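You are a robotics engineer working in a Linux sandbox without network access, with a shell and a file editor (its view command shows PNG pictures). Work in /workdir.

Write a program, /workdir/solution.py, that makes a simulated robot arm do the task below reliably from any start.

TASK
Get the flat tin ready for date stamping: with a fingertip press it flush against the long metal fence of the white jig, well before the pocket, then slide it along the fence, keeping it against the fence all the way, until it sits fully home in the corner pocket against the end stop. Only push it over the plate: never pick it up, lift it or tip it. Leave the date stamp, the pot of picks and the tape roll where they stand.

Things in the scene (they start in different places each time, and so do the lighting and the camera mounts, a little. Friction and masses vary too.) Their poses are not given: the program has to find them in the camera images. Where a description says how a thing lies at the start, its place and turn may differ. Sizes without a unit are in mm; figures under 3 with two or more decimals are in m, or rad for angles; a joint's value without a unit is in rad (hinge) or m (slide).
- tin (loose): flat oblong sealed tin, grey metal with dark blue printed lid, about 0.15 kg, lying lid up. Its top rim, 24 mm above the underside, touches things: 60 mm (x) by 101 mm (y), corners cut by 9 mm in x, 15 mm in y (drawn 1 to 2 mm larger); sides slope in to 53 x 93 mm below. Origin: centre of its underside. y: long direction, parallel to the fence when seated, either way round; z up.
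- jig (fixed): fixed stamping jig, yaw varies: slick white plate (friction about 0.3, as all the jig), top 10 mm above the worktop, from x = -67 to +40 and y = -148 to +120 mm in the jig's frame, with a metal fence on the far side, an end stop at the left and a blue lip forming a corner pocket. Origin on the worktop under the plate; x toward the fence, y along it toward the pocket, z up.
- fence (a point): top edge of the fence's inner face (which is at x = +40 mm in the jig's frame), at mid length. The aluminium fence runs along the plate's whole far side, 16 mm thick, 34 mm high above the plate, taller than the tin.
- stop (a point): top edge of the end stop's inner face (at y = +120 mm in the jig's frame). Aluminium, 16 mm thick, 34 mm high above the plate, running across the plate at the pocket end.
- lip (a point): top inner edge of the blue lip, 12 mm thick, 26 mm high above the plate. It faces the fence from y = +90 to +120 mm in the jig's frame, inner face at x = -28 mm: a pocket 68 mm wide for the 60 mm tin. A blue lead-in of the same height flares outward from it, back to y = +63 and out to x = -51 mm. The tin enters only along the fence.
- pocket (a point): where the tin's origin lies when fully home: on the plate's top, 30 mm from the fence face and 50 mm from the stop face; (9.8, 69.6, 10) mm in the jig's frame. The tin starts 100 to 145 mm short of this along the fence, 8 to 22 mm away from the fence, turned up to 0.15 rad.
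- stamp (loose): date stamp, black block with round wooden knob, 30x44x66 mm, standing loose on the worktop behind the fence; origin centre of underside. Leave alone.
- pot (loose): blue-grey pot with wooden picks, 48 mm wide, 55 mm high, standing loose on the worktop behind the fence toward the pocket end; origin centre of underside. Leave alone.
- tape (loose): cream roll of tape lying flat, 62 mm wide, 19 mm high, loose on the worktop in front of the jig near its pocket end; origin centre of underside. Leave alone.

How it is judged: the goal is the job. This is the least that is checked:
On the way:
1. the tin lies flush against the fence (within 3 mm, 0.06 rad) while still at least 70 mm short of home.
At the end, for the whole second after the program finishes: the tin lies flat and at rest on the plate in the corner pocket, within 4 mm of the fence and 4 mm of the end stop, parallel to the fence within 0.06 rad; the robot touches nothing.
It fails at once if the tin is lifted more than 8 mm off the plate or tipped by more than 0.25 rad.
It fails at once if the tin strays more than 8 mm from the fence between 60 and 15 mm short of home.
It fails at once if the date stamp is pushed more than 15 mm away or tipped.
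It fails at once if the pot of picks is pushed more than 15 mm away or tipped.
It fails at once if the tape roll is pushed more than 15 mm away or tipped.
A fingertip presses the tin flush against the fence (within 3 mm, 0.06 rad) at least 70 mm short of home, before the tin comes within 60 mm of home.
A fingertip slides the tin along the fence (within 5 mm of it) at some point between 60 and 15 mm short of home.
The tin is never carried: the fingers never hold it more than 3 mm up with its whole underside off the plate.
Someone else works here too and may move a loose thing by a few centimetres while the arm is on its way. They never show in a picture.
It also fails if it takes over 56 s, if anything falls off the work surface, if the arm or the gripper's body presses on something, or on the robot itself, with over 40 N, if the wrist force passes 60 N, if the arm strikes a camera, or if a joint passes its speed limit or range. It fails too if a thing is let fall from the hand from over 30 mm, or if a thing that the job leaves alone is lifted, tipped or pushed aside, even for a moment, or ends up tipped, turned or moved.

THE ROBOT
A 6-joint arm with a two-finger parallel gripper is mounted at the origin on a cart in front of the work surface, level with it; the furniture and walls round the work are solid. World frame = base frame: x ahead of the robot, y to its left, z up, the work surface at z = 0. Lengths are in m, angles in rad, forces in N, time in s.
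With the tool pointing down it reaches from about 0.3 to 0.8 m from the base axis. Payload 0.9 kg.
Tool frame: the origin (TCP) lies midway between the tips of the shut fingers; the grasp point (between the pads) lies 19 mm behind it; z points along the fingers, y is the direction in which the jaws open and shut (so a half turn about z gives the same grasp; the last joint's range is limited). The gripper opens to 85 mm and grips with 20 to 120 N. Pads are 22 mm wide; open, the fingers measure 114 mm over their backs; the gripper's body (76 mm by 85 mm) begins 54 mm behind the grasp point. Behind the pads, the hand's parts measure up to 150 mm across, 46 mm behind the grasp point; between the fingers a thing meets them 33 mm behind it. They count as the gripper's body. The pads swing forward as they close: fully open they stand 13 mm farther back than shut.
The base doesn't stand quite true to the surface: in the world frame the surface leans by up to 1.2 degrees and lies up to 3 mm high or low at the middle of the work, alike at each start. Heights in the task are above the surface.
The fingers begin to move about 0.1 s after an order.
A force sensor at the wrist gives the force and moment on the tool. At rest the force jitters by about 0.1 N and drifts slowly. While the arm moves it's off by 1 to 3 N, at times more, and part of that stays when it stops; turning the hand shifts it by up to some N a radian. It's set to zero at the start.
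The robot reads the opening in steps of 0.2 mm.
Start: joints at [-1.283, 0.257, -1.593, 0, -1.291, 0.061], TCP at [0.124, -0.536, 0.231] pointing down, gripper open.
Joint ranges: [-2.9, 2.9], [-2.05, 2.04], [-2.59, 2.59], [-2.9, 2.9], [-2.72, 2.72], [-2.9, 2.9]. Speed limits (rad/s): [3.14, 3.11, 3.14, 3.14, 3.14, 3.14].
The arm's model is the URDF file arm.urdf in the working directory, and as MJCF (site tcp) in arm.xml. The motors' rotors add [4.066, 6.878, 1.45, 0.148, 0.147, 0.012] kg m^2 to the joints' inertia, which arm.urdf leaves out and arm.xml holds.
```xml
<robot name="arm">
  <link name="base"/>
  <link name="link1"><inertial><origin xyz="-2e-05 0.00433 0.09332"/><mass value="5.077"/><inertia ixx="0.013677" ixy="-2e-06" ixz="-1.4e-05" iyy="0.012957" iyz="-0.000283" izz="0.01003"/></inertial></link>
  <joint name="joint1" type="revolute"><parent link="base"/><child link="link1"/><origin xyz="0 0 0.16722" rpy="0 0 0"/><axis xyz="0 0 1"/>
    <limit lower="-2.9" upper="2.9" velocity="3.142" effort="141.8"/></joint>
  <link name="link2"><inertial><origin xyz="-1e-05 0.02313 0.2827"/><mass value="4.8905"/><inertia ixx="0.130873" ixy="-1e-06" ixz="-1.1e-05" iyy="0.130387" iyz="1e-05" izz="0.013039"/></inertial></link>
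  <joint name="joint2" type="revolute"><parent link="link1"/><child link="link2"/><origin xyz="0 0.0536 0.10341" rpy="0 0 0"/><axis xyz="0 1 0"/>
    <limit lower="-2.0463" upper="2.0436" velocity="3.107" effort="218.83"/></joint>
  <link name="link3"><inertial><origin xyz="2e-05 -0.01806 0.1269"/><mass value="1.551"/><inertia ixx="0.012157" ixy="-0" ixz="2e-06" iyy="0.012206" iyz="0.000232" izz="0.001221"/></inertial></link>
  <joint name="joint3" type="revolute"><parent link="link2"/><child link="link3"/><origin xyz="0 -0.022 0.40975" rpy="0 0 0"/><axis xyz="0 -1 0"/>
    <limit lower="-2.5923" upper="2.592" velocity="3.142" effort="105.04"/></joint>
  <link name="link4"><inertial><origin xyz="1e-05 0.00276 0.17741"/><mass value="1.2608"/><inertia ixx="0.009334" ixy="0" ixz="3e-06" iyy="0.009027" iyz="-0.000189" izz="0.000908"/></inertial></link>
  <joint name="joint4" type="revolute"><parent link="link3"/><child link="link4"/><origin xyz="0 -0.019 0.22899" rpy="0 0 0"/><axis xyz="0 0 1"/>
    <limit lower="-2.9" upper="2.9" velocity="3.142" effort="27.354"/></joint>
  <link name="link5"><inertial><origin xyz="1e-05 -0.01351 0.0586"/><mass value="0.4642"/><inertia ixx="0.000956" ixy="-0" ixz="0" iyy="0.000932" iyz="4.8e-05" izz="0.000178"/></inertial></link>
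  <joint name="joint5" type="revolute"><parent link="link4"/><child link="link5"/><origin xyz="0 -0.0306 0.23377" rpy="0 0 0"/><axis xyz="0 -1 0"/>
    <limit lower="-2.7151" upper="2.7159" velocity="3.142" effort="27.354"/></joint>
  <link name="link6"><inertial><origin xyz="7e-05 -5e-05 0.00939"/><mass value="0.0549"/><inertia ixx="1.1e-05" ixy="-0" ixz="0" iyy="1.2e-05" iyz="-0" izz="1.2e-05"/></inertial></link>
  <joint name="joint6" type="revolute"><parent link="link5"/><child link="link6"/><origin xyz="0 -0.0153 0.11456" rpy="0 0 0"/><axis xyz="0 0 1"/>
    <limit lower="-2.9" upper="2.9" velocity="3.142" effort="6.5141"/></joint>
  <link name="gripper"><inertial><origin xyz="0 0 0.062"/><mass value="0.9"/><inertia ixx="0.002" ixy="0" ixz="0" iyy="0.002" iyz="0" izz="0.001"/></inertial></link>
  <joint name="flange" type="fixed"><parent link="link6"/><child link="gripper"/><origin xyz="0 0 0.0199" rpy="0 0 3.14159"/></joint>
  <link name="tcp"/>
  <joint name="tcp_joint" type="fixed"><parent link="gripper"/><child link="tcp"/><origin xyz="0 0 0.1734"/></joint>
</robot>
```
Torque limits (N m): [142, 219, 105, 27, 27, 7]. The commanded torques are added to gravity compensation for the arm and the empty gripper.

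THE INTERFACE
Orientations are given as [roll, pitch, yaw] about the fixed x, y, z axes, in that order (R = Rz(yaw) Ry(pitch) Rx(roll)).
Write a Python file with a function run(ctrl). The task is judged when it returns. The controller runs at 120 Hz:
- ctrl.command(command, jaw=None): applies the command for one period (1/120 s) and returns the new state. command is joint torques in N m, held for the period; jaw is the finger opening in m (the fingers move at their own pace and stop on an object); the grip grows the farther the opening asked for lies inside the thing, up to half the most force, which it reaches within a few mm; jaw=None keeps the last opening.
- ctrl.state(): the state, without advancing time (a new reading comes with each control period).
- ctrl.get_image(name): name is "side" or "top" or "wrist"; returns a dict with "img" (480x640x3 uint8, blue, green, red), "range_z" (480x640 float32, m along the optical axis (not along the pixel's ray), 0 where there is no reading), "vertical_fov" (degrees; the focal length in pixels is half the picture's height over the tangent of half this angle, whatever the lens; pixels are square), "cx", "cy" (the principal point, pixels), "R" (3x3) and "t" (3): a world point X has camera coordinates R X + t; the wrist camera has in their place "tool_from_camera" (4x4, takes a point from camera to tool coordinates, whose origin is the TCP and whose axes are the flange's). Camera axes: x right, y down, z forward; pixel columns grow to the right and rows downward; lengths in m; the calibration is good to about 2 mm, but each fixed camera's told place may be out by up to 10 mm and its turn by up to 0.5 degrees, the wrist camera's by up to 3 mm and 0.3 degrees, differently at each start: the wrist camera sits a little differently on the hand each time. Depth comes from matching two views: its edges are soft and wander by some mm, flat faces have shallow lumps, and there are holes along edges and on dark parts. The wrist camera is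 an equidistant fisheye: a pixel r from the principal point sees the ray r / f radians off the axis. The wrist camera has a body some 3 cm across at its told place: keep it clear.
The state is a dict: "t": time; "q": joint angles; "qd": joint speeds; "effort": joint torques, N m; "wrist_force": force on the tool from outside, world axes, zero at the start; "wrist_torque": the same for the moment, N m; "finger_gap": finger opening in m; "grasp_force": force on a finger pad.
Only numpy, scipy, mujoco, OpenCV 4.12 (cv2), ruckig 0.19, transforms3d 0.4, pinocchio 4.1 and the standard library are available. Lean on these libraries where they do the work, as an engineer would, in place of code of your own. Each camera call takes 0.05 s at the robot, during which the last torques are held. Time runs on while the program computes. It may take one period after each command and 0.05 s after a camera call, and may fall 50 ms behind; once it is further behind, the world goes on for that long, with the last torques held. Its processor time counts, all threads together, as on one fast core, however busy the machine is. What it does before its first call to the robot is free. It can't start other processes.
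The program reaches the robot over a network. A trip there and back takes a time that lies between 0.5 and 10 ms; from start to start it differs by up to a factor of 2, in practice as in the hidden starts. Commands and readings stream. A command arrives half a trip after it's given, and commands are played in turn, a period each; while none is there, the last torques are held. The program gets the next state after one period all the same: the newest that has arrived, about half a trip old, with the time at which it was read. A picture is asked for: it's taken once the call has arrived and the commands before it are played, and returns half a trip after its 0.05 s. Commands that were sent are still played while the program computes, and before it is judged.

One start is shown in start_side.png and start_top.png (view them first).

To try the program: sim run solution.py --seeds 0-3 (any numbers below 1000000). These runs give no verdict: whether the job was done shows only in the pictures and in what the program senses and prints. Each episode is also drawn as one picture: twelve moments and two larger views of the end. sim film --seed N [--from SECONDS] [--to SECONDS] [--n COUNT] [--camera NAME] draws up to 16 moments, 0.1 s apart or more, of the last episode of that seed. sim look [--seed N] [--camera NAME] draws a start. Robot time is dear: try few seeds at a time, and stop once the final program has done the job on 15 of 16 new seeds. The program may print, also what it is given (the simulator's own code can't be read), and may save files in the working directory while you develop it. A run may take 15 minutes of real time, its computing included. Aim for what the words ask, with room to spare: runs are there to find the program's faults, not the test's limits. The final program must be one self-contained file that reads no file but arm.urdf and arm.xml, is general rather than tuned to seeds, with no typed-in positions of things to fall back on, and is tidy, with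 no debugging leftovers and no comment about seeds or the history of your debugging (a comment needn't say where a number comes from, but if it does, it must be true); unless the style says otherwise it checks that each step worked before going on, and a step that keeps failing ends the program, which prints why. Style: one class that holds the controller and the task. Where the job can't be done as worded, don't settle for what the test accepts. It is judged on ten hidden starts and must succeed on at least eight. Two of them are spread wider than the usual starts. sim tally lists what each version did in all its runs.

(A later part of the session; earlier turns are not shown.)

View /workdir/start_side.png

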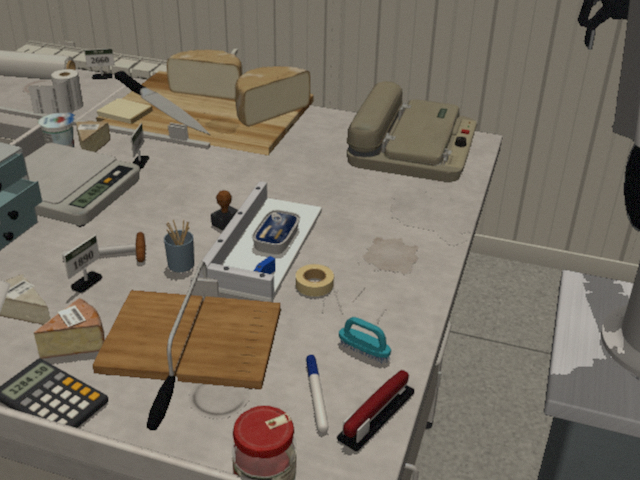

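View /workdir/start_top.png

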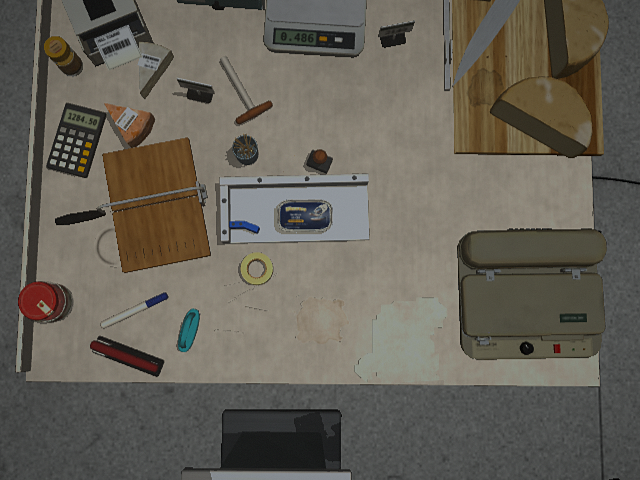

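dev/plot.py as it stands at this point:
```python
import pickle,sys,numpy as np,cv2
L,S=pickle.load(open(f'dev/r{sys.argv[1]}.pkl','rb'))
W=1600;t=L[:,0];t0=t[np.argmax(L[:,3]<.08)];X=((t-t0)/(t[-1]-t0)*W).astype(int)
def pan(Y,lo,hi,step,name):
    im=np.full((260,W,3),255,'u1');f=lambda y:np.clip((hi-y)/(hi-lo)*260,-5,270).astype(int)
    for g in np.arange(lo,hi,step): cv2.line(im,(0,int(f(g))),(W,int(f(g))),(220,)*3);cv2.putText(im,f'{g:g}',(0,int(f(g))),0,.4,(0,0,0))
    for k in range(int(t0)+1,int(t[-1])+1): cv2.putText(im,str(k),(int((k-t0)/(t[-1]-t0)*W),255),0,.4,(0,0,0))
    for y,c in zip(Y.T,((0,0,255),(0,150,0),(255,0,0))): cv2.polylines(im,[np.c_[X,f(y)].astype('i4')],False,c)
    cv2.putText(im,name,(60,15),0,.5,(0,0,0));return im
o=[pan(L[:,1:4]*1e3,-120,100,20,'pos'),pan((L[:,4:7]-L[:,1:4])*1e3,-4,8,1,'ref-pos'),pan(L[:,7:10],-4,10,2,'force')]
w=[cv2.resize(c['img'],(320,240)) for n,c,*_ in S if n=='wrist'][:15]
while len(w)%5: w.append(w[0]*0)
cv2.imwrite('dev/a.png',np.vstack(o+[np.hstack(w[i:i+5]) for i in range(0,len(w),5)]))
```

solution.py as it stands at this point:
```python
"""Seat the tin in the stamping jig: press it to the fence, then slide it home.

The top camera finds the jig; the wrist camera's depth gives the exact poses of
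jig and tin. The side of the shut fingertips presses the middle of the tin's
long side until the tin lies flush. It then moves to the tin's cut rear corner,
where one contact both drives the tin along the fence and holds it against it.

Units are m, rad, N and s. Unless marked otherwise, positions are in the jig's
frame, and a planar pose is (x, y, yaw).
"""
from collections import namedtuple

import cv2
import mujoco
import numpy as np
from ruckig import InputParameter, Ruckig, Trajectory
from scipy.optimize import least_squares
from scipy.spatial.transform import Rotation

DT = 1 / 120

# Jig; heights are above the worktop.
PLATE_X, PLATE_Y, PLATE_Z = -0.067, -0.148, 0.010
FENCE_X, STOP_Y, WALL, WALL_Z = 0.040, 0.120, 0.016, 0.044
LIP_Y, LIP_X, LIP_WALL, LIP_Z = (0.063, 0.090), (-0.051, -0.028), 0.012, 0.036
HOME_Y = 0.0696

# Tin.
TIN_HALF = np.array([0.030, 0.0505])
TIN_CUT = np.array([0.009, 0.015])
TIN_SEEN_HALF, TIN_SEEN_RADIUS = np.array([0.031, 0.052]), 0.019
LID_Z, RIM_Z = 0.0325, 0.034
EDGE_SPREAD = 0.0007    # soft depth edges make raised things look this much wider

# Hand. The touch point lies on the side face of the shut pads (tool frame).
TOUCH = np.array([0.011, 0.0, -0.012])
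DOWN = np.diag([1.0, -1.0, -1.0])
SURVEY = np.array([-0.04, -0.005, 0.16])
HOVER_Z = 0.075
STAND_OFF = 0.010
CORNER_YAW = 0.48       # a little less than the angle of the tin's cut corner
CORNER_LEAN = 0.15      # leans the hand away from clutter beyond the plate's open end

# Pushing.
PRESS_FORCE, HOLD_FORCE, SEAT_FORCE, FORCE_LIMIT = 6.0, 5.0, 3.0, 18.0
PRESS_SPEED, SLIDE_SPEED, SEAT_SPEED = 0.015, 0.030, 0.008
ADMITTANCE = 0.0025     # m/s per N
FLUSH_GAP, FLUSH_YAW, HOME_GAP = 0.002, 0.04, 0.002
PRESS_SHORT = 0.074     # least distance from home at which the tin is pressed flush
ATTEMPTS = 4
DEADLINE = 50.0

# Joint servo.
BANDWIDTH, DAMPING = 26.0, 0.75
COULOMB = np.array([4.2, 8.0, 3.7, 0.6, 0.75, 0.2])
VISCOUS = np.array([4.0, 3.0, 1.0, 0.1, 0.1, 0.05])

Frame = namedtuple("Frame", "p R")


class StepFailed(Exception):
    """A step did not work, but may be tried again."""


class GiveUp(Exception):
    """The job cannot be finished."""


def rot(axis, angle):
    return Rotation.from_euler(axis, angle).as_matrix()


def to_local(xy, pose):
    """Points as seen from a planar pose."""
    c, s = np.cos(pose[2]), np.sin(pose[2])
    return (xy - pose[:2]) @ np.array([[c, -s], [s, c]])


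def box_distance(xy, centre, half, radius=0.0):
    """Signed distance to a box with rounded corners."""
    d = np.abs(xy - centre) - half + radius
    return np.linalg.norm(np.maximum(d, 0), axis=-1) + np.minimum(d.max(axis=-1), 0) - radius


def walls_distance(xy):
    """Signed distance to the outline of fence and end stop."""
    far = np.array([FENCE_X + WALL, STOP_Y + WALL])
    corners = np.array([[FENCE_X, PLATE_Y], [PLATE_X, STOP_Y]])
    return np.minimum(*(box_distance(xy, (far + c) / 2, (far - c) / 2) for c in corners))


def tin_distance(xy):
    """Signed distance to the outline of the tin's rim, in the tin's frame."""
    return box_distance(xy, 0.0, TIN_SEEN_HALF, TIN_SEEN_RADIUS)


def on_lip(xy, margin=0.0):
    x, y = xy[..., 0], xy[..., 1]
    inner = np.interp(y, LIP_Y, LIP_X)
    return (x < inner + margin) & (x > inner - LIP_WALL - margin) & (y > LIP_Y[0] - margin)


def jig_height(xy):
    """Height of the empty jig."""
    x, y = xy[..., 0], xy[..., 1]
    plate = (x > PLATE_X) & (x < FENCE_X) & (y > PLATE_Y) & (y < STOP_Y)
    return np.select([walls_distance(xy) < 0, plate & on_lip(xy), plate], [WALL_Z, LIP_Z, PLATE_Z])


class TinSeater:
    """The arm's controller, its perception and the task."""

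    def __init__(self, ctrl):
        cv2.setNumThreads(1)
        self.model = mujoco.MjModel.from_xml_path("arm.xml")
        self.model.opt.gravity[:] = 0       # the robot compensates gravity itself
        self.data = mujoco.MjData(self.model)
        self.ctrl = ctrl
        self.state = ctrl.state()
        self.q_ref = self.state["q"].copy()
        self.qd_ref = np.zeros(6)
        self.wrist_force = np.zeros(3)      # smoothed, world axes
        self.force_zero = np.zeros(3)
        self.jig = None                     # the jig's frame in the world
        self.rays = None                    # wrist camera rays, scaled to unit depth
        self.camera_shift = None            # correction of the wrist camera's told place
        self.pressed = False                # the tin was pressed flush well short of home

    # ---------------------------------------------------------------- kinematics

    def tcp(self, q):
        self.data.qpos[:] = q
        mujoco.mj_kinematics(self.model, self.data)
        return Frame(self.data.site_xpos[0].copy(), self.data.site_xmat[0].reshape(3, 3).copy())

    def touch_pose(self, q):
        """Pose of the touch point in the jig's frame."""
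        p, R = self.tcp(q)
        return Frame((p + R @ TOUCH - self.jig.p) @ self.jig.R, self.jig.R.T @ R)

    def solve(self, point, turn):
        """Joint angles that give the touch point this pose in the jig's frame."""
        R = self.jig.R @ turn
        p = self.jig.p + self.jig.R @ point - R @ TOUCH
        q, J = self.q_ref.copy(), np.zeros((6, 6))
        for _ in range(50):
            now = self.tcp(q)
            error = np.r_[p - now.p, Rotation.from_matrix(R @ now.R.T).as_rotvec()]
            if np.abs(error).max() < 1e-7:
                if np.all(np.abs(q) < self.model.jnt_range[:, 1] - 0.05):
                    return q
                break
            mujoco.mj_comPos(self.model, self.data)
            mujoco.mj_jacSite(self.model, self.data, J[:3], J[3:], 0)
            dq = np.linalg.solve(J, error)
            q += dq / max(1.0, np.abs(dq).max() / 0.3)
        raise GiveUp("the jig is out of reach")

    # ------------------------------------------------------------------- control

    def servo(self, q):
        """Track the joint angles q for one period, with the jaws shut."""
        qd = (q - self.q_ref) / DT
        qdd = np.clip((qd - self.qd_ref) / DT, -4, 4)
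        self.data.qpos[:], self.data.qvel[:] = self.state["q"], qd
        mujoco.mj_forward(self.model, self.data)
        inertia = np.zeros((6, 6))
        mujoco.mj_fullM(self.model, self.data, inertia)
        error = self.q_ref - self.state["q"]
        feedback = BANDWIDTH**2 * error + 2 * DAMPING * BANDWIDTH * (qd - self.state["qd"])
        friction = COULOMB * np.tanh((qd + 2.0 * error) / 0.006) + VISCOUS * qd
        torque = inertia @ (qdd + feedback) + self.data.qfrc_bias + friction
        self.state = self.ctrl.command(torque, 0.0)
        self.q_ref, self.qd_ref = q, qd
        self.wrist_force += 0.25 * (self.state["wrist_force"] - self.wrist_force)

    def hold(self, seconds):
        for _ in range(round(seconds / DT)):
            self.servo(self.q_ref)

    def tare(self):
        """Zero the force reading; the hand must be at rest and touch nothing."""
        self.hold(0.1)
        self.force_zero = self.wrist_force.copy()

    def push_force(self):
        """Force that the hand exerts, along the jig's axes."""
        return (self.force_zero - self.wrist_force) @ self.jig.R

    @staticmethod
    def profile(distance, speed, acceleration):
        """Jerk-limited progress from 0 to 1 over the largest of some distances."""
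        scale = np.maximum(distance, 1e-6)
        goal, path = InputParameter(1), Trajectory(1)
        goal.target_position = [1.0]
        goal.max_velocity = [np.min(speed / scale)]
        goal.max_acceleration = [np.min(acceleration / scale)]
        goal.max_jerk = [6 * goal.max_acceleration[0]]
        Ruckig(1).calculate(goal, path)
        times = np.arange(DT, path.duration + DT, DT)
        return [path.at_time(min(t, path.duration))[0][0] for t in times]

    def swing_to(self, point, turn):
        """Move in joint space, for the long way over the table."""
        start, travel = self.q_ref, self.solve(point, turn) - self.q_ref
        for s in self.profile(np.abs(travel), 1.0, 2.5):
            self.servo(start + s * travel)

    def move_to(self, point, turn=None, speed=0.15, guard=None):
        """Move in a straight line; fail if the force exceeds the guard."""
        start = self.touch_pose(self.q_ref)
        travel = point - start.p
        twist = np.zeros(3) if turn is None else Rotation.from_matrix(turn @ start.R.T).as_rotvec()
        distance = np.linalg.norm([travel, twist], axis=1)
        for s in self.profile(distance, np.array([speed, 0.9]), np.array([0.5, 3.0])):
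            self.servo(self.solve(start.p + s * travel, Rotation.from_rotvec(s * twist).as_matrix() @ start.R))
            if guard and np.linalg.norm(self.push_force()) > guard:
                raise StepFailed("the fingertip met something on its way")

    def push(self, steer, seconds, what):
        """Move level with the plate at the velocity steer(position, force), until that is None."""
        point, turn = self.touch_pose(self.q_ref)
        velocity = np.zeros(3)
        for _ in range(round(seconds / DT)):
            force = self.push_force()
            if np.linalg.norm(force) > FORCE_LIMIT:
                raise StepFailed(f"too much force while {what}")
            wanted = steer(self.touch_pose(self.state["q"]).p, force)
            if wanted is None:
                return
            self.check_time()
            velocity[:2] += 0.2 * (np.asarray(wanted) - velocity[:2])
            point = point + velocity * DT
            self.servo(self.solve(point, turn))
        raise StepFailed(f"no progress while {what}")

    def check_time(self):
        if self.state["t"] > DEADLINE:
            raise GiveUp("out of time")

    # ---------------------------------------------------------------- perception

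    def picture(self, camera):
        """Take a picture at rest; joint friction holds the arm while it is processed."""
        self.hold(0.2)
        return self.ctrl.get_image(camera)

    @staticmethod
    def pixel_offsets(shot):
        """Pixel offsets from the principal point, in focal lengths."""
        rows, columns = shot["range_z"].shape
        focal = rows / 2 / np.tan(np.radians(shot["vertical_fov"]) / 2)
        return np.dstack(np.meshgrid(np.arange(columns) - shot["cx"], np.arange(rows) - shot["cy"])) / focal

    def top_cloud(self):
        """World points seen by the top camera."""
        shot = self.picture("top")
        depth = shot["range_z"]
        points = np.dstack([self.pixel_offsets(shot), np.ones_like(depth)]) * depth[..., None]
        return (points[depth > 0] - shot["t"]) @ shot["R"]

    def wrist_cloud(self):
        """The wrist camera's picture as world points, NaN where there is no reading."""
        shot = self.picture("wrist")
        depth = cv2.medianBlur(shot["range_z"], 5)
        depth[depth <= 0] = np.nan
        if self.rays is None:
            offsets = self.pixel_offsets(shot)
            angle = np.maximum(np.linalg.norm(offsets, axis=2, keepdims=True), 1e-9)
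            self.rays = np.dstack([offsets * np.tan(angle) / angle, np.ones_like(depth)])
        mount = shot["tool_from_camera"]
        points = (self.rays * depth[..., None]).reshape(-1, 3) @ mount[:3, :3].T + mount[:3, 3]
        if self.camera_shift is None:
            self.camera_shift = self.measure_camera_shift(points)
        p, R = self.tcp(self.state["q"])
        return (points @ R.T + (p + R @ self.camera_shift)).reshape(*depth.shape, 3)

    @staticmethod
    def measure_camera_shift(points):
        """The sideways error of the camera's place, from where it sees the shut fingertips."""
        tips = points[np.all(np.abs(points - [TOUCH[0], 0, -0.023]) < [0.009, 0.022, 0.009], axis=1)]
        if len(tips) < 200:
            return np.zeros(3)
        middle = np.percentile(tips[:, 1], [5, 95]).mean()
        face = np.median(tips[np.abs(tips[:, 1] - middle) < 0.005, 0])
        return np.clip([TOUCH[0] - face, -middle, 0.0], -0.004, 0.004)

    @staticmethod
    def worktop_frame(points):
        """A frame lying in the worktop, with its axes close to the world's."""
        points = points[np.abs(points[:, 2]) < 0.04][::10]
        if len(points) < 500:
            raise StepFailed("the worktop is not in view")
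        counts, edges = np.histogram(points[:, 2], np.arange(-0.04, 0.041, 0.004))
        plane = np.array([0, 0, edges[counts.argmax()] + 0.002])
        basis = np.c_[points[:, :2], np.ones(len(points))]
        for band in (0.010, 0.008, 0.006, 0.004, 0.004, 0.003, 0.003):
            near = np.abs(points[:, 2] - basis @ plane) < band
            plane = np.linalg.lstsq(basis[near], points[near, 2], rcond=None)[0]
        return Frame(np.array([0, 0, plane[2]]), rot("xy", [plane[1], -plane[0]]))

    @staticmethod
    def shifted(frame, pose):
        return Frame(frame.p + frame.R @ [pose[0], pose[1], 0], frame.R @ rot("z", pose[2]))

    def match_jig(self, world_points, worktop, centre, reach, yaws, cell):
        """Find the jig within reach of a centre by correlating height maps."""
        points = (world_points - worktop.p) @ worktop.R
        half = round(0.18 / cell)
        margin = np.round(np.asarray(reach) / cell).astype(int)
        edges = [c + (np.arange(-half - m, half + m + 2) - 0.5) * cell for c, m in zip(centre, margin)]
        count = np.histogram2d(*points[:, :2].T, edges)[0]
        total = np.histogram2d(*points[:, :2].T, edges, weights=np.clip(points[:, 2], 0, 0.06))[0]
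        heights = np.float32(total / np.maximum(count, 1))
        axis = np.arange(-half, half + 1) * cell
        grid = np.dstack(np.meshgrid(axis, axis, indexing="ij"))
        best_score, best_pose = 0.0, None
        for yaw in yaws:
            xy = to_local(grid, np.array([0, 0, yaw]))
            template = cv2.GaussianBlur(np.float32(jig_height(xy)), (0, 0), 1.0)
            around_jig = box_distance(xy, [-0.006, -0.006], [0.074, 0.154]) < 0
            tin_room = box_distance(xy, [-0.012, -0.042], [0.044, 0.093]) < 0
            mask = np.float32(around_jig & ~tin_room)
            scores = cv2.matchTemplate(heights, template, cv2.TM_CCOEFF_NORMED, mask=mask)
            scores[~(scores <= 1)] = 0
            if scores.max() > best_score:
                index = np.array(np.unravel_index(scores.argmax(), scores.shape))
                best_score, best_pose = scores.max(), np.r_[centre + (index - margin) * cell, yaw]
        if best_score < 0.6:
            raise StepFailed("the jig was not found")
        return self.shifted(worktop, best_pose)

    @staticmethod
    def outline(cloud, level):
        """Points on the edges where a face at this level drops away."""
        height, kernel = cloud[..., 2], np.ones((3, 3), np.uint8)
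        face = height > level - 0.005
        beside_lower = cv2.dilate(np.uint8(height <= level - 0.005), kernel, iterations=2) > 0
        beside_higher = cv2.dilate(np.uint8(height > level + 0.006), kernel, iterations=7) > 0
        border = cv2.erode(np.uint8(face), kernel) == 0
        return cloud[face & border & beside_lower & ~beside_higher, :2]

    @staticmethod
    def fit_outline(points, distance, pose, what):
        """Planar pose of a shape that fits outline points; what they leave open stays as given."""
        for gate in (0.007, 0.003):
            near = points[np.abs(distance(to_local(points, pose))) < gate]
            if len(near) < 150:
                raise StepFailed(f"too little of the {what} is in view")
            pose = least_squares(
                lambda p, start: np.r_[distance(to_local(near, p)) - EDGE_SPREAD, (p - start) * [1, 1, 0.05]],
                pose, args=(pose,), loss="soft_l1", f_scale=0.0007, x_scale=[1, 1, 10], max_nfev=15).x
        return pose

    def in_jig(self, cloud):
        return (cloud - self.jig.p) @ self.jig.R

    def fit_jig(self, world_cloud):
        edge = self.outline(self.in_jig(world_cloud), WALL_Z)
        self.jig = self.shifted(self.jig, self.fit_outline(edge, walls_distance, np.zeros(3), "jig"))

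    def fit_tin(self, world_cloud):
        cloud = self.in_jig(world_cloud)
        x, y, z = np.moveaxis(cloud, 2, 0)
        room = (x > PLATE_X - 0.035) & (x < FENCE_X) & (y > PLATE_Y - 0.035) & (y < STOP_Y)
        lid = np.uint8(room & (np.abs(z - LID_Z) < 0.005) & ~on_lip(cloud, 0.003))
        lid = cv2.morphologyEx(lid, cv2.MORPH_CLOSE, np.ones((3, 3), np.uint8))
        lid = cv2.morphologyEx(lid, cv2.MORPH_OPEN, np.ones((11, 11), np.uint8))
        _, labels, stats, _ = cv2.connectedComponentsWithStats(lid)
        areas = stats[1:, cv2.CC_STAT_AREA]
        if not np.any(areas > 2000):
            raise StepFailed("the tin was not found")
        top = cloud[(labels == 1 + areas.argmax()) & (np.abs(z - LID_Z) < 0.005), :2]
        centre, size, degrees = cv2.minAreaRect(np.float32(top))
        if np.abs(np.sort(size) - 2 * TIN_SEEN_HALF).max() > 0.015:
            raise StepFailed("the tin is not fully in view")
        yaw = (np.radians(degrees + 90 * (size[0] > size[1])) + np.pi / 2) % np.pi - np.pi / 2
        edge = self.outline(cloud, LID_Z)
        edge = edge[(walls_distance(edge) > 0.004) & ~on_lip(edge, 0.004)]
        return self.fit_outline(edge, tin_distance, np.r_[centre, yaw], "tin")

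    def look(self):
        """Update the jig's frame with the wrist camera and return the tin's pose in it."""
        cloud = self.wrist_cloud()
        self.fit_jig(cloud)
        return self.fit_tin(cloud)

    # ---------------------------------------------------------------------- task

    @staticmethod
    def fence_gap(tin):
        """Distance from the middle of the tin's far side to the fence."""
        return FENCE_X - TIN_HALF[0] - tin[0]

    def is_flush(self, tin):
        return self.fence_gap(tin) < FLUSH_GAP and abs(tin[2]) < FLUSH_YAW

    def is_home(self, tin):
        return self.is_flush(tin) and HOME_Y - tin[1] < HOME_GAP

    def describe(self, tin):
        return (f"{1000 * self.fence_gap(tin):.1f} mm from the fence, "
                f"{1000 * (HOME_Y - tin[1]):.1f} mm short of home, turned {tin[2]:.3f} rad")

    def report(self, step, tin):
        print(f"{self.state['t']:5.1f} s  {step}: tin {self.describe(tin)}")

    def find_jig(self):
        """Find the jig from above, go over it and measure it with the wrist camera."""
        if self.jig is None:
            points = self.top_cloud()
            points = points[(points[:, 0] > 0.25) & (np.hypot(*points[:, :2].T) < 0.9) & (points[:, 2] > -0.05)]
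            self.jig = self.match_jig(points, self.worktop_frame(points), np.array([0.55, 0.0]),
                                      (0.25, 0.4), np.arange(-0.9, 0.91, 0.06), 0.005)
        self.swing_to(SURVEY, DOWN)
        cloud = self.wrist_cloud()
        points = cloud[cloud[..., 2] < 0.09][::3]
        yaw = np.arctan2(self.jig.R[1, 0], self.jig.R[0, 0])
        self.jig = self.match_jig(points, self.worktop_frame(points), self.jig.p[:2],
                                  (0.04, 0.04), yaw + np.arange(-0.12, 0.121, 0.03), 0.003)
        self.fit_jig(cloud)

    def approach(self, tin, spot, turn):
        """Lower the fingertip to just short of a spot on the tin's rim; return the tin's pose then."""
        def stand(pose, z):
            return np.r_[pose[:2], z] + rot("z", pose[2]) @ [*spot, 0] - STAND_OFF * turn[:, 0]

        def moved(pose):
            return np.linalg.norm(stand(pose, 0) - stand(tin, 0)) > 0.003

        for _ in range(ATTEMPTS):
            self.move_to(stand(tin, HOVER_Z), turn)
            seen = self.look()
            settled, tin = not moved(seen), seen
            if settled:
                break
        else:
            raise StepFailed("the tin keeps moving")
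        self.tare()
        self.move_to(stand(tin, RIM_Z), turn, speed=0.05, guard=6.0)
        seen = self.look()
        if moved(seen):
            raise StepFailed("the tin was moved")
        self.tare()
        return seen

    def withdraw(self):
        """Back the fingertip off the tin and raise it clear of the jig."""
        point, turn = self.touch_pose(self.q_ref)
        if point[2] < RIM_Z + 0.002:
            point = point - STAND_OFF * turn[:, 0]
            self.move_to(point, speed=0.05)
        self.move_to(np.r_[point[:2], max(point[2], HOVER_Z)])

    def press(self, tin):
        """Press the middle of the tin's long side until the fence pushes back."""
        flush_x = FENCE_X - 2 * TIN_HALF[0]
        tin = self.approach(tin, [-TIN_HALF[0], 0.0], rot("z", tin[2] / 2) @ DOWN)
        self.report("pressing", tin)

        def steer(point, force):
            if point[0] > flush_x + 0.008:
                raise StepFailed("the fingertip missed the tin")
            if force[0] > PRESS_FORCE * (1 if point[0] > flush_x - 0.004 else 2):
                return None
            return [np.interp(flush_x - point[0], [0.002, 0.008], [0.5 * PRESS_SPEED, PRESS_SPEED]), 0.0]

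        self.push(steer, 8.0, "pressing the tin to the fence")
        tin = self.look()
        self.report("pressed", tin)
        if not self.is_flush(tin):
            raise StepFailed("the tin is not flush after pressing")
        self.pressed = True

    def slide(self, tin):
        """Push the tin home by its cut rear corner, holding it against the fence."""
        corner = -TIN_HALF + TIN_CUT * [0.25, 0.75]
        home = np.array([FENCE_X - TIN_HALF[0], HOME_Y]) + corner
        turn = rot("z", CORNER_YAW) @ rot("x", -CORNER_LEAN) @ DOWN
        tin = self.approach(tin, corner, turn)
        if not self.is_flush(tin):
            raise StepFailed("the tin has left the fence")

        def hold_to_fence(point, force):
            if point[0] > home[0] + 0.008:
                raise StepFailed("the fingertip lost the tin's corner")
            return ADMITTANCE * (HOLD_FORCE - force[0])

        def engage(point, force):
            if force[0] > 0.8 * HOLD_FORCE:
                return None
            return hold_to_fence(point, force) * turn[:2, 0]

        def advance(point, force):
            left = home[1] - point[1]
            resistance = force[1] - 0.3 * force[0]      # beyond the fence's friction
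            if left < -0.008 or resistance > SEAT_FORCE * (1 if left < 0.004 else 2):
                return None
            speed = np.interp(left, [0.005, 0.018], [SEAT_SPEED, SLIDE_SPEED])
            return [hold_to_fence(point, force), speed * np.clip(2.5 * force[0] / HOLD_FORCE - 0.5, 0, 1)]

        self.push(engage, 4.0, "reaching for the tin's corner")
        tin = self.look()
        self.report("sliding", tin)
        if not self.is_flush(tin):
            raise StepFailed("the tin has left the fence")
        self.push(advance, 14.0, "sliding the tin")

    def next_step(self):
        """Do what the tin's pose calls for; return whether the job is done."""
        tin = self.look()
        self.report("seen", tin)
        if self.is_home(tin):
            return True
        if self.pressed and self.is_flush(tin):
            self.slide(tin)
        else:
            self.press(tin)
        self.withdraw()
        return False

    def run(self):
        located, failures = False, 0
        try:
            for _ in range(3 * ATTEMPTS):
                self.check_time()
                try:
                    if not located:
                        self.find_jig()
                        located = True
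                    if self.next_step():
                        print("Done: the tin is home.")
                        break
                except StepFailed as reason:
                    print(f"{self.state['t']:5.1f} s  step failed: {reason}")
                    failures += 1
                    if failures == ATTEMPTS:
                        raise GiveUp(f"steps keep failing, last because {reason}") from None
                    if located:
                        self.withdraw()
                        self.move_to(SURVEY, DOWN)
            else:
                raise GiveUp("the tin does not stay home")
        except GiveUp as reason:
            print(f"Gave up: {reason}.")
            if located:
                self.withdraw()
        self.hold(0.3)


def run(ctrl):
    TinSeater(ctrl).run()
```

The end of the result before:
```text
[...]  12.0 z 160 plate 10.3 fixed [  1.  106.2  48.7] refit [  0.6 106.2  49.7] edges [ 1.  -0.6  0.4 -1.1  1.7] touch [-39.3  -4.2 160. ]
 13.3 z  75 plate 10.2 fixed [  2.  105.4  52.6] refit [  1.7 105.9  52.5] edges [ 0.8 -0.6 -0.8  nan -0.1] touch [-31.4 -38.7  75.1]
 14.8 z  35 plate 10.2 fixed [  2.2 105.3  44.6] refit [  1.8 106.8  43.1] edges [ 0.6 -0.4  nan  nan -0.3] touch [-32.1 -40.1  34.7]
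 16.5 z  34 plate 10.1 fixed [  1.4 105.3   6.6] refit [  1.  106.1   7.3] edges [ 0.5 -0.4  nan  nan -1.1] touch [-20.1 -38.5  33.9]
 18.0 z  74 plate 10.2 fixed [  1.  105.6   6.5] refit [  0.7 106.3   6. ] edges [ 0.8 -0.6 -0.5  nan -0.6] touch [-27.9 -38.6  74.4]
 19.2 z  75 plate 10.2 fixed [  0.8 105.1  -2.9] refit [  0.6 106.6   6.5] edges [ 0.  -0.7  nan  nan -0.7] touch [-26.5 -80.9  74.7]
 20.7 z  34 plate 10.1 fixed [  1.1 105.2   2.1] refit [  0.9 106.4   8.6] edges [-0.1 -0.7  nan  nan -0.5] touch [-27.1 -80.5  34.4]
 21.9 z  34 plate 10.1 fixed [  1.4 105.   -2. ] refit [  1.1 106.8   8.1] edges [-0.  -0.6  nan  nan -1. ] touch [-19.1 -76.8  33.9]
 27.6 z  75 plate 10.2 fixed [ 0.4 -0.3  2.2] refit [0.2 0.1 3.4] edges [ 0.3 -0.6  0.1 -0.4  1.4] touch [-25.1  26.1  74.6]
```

```bash
cd /workdir; python3 - <<'E'
s=open('solution.py').read()
def rep(a,b):
    global s
    assert s.count(a)==1,a
    s=s.replace(a,b)
def between(a,b,new):
    global s
    i=s.index(a);j=s.index(b,i);s=s[:i]+new+s[j:]
rep("EDGE_SPREAD = 0.0007 ","EDGE_SPREAD = 0.0005 ")
between("PRESS_FORCE, HOLD","ATTEMPTS =",'''HOLD_FORCE, SEAT_FORCE, DOWN_FORCE = 5.0, 3.0, 1.0
DESCENT_GUARD, FORCE_LIMIT = 5.0, 18.0
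PRESS_SPEED, SLIDE_SPEED, SEAT_SPEED = 0.015, 0.030, 0.008
ADMITTANCE = np.array([0.0025, 0.0015, 0.0004])     # m/s per N, along the jig's axes
HEIGHT_PLAY = 0.0015    # how far the fingertip may yield up or down
JIG_FRICTION = 0.3
FLUSH_GAP, FLUSH_YAW, HOME_GAP = 0.0022, 0.035, 0.0022
PRESS_SHORT = 0.074     # the tin has to lie flush at least this far from home
POCKET_SHORT = 0.030    # nearer home than this, the lip leaves no room beside the tin
''')
rep('''    def tare(self):''','''    def rest(self):
        """Settle, then leave the arm to its joint friction, so that it stays put without commands."""
        self.hold(0.2)
        for _ in range(4):
            self.state = self.ctrl.command(np.zeros(6), 0.0)

    def tare(self):''')
between("    def push(self","    def check_time",'''    def push(self, steer, seconds, what):
        """Move over the plate at the velocity steer(position, force), until that is None.

        The height yields a little, so that the pads neither lift the tin nor drag it down.
        """
        point, turn = self.touch_pose(self.q_ref)
        velocity = np.zeros(3)
        for _ in range(round(seconds / DT)):
            self.check_time()
            force = self.push_force()
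            if np.linalg.norm(force) > FORCE_LIMIT:
                raise StepFailed(f"too much force while {what}")
            wanted = steer(self.touch_pose(self.state["q"]).p, force)
            if wanted is None:
                return
            down = DOWN_FORCE * np.clip(force[0] / HOLD_FORCE, 0, 1)
            velocity += 0.2 * (np.r_[wanted, -ADMITTANCE[2] * (force[2] + down)] - velocity)
            point = point + velocity * DT
            point[2] = np.clip(point[2], RIM_Z - HEIGHT_PLAY, RIM_Z + HEIGHT_PLAY)
            self.servo(self.solve(point, turn))
        raise StepFailed(f"no progress while {what}")

''')
between('''        """Take a picture at rest''','''    @staticmethod''','''        self.rest()
        shot = self.ctrl.get_image(camera)
        self.state = self.ctrl.state()
        return shot

''')
rep('''    def fit_tin(self, world_cloud):
        cloud = self.in_jig(world_cloud)
''','''    def look(self):
        """Measure the tin's pose with the wrist camera."""
        cloud = self.in_jig(self.wrist_cloud())
''')
between('''    def look(self):
        """Update''',"    # ------","")
rep("speed=0.05, guard=6.0","speed=0.05, guard=DESCENT_GUARD")
rep("if point[2] < RIM_Z + 0.002:","if point[2] < RIM_Z + 2 * HEIGHT_PLAY:")
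between("    def press(self","    def next_step",'''    @staticmethod
    def toward_fence(point, force):
        """Speed toward the fence that keeps up the holding force."""
        if point[0] > FENCE_X - 2 * TIN_HALF[0] + 0.010:
            raise StepFailed("the fingertip has lost the tin")
        return ADMITTANCE[0] * (HOLD_FORCE - force[0])

    @staticmethod
    def firmness(force):
        """From 0 to 1: how firmly the tin is held to the fence. Scales any speed along it."""
        return np.clip(2.5 * force[0] / HOLD_FORCE - 0.5, 0, 1)

    def confirm_flush(self, step):
        tin = self.look()
        self.report(step, tin)
        if not self.is_flush(tin):
            raise StepFailed("the tin is not flush with the fence")
        return tin

    def press(self, tin):
        """Press the middle of the tin's long side until the fence pushes back."""
        tin = self.approach(tin, [-TIN_HALF[0], 0.0], rot("z", tin[2] / 2) @ DOWN)
        self.report("pressing", tin)
        held = 0.0

        def steer(point, force):
            nonlocal held
            held += DT * (force[0] > 0.8 * HOLD_FORCE)
            if held > 0.6:
                return None
            # Yielding along the fence lets the tin turn flush instead of jamming on a corner.
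            return [self.toward_fence(point, force), -ADMITTANCE[1] * force[1] * self.firmness(force)]

        self.push(steer, 10.0, "pressing the tin to the fence")
        tin = self.confirm_flush("pressed")
        if not self.pressed and HOME_Y - tin[1] < PRESS_SHORT:
            self.draw_back(tin)
        self.pressed = True

    def draw_back(self, tin):
        """Drag a pressed tin that lies too near home back along the fence."""
        goal = self.touch_pose(self.state["q"]).p[1] + (HOME_Y - tin[1]) - PRESS_SHORT - 0.008

        def steer(point, force):
            if point[1] < goal:
                return None
            return [self.toward_fence(point, force), -DRAW_SPEED * self.firmness(force)]

        self.push(steer, 8.0, "drawing the tin back")
        if HOME_Y - self.confirm_flush("drawn back")[1] < PRESS_SHORT:
            raise StepFailed("the tin is still too near home")

    def slide(self, tin):
        """Push the tin home by its cut rear corner, holding it against the fence."""
        corner = -TIN_HALF + TIN_CUT * [0.25, 0.75]
        turn = rot("z", CORNER_YAW) @ rot("x", -CORNER_LEAN) @ DOWN
        tin = self.approach(tin, corner, turn)
        if not self.may_slide(tin):
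            raise StepFailed("the tin has left the fence")

        def engage(point, force):
            if force[0] > 0.8 * HOLD_FORCE:
                return None
            return self.toward_fence(point, force) * turn[:2, 0]

        def advance(point, force):
            left = HOME_Y + corner[1] - point[1]
            resistance = force[1] - JIG_FRICTION * (force[0] - force[2])
            if left < -0.008 or resistance > SEAT_FORCE * (1 if left < 0.004 else 2):
                return None
            speed = np.interp(left, [0.005, 0.018], [SEAT_SPEED, SLIDE_SPEED])
            return [self.toward_fence(point, force), speed * self.firmness(force)]

        self.push(engage, 4.0, "reaching for the tin's corner")
        if HOME_Y - tin[1] > POCKET_SHORT:
            self.confirm_flush("sliding")
        self.push(advance, 14.0, "sliding the tin")

''')
rep("PRESS_SPEED, SLIDE_SPEED, SEAT_SPEED = 0.015, 0.030, 0.008","SLIDE_SPEED, SEAT_SPEED, DRAW_SPEED = 0.030, 0.008, 0.015")
rep("if self.pressed and self.is_flush(tin):","if self.may_slide(tin):")
rep('''    def describe(self, tin):
        return (f"{1000 * self.fence_gap(tin):.1f} mm from the fence, "
                f"{1000 * (HOME_Y - tin[1]):.1f} mm short of home, turned {tin[2]:.3f} rad")

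    def report(self, step, tin):
        print(f"{self.state['t']:5.1f} s  {step}: tin {self.describe(tin)}")
''','''    def may_slide(self, tin):
        return self.pressed and (self.is_flush(tin) or HOME_Y - tin[1] < POCKET_SHORT)

    def report(self, step, tin):
        print(f"{self.state['t']:5.1f} s  {step}: tin {1000 * self.fence_gap(tin):.1f} mm from the fence, "
              f"{1000 * (HOME_Y - tin[1]):.1f} mm short of home, turned {tin[2]:.3f} rad")
''')
between("    def fit_jig(self","    def look(self","")
rep("        self.fit_jig(cloud)\n",'''        edge = self.outline(self.in_jig(cloud), WALL_Z)
        self.jig = self.shifted(self.jig, self.fit_outline(edge, walls_distance, np.zeros(3), "jig"))
''')
rep("        self.hold(0.3)\n","        self.rest()\n")
rep("DEADLINE = 50.0","DEADLINE = 52.0")
open('solution.py','w').write(s)
E
cat solution.py dev/tail.py > dev/logged.py; sim run dev/logged.py --seeds 9;  python3 dev/plot.py 5; cp dev/a.png dev/b.png
(cat dev/logged.py; echo "PRESS_SHORT=0.105") > dev/back.py; sim run dev/back.py --seeds 0; python3 dev/plot.py 6
```

View /workdir/dev/b.png

View /workdir/dev/a.png

```text
seed 9: ran (23.47 s, 1.48 s of it while the program computed)
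  peaks (forces smoothed over 0.04 s; joint_speed as a share of its limit): {'wrist_N': 7.45, 'joint_speed': 0.32}
  printed:
      4.1 s  seen: tin 12.8 mm from the fence, 104.5 mm short of home, turned 0.127 rad
      7.0 s  pressing: tin 13.0 mm from the fence, 103.8 mm short of home, turned 0.125 rad
     10.4 s  pressed: tin 1.2 mm from the fence, 105.0 mm short of home, turned -0.001 rad
     12.0 s  seen: tin 0.9 mm from the fence, 105.3 mm short of home, turned 0.005 rad
     16.0 s  sliding: tin 1.6 mm from the fence, 104.5 mm short of home, turned -0.003 rad
     21.9 s  seen: tin 0.7 mm from the fence, -0.5 mm short of home, turned 0.002 rad
    Done: the tin is home.
    log 5 [ 0.00144944 -0.00181132  0.        ] [ 0.60411987 -0.0894681   0.00181054]
seed 9 drawn, picture: /workdir/pics/film_8_9.png
1 run
seed 0: ran (25.62 s, 1.57 s of it while the program computed)
  peaks (forces smoothed over 0.04 s; joint_speed as a share of its limit): {'wrist_N': 7.35, 'joint_speed': 0.32}
  printed:
      4.0 s  seen: tin 17.6 mm from the fence, 84.8 mm short of home, turned 0.084 rad
      6.9 s  pressing: tin 17.1 mm from the fence, 85.2 mm short of home, turned 0.084 rad
     10.3 s  pressed: tin 1.6 mm from the fence, 87.5 mm short of home, turned 0.006 rad
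     12.4 s  drawn back: tin 1.4 mm from the fence, 113.0 mm short of home, turned 0.003 rad
     13.9 s  seen: tin 1.0 mm from the fence, 112.6 mm short of home, turned 0.002 rad
     17.9 s  sliding: tin 1.3 mm from the fence, 111.9 mm short of home, turned -0.003 rad
     24.1 s  seen: tin 0.3 mm from the fence, 0.9 mm short of home, turned -0.001 rad
    Done: the tin is home.
    log 6 [ 0.00312062 -0.00075571  0.        ] [ 0.53046966 -0.17264686 -0.00153372]
seed 0 drawn, picture: /workdir/pics/film_9_0.png
1 run
```

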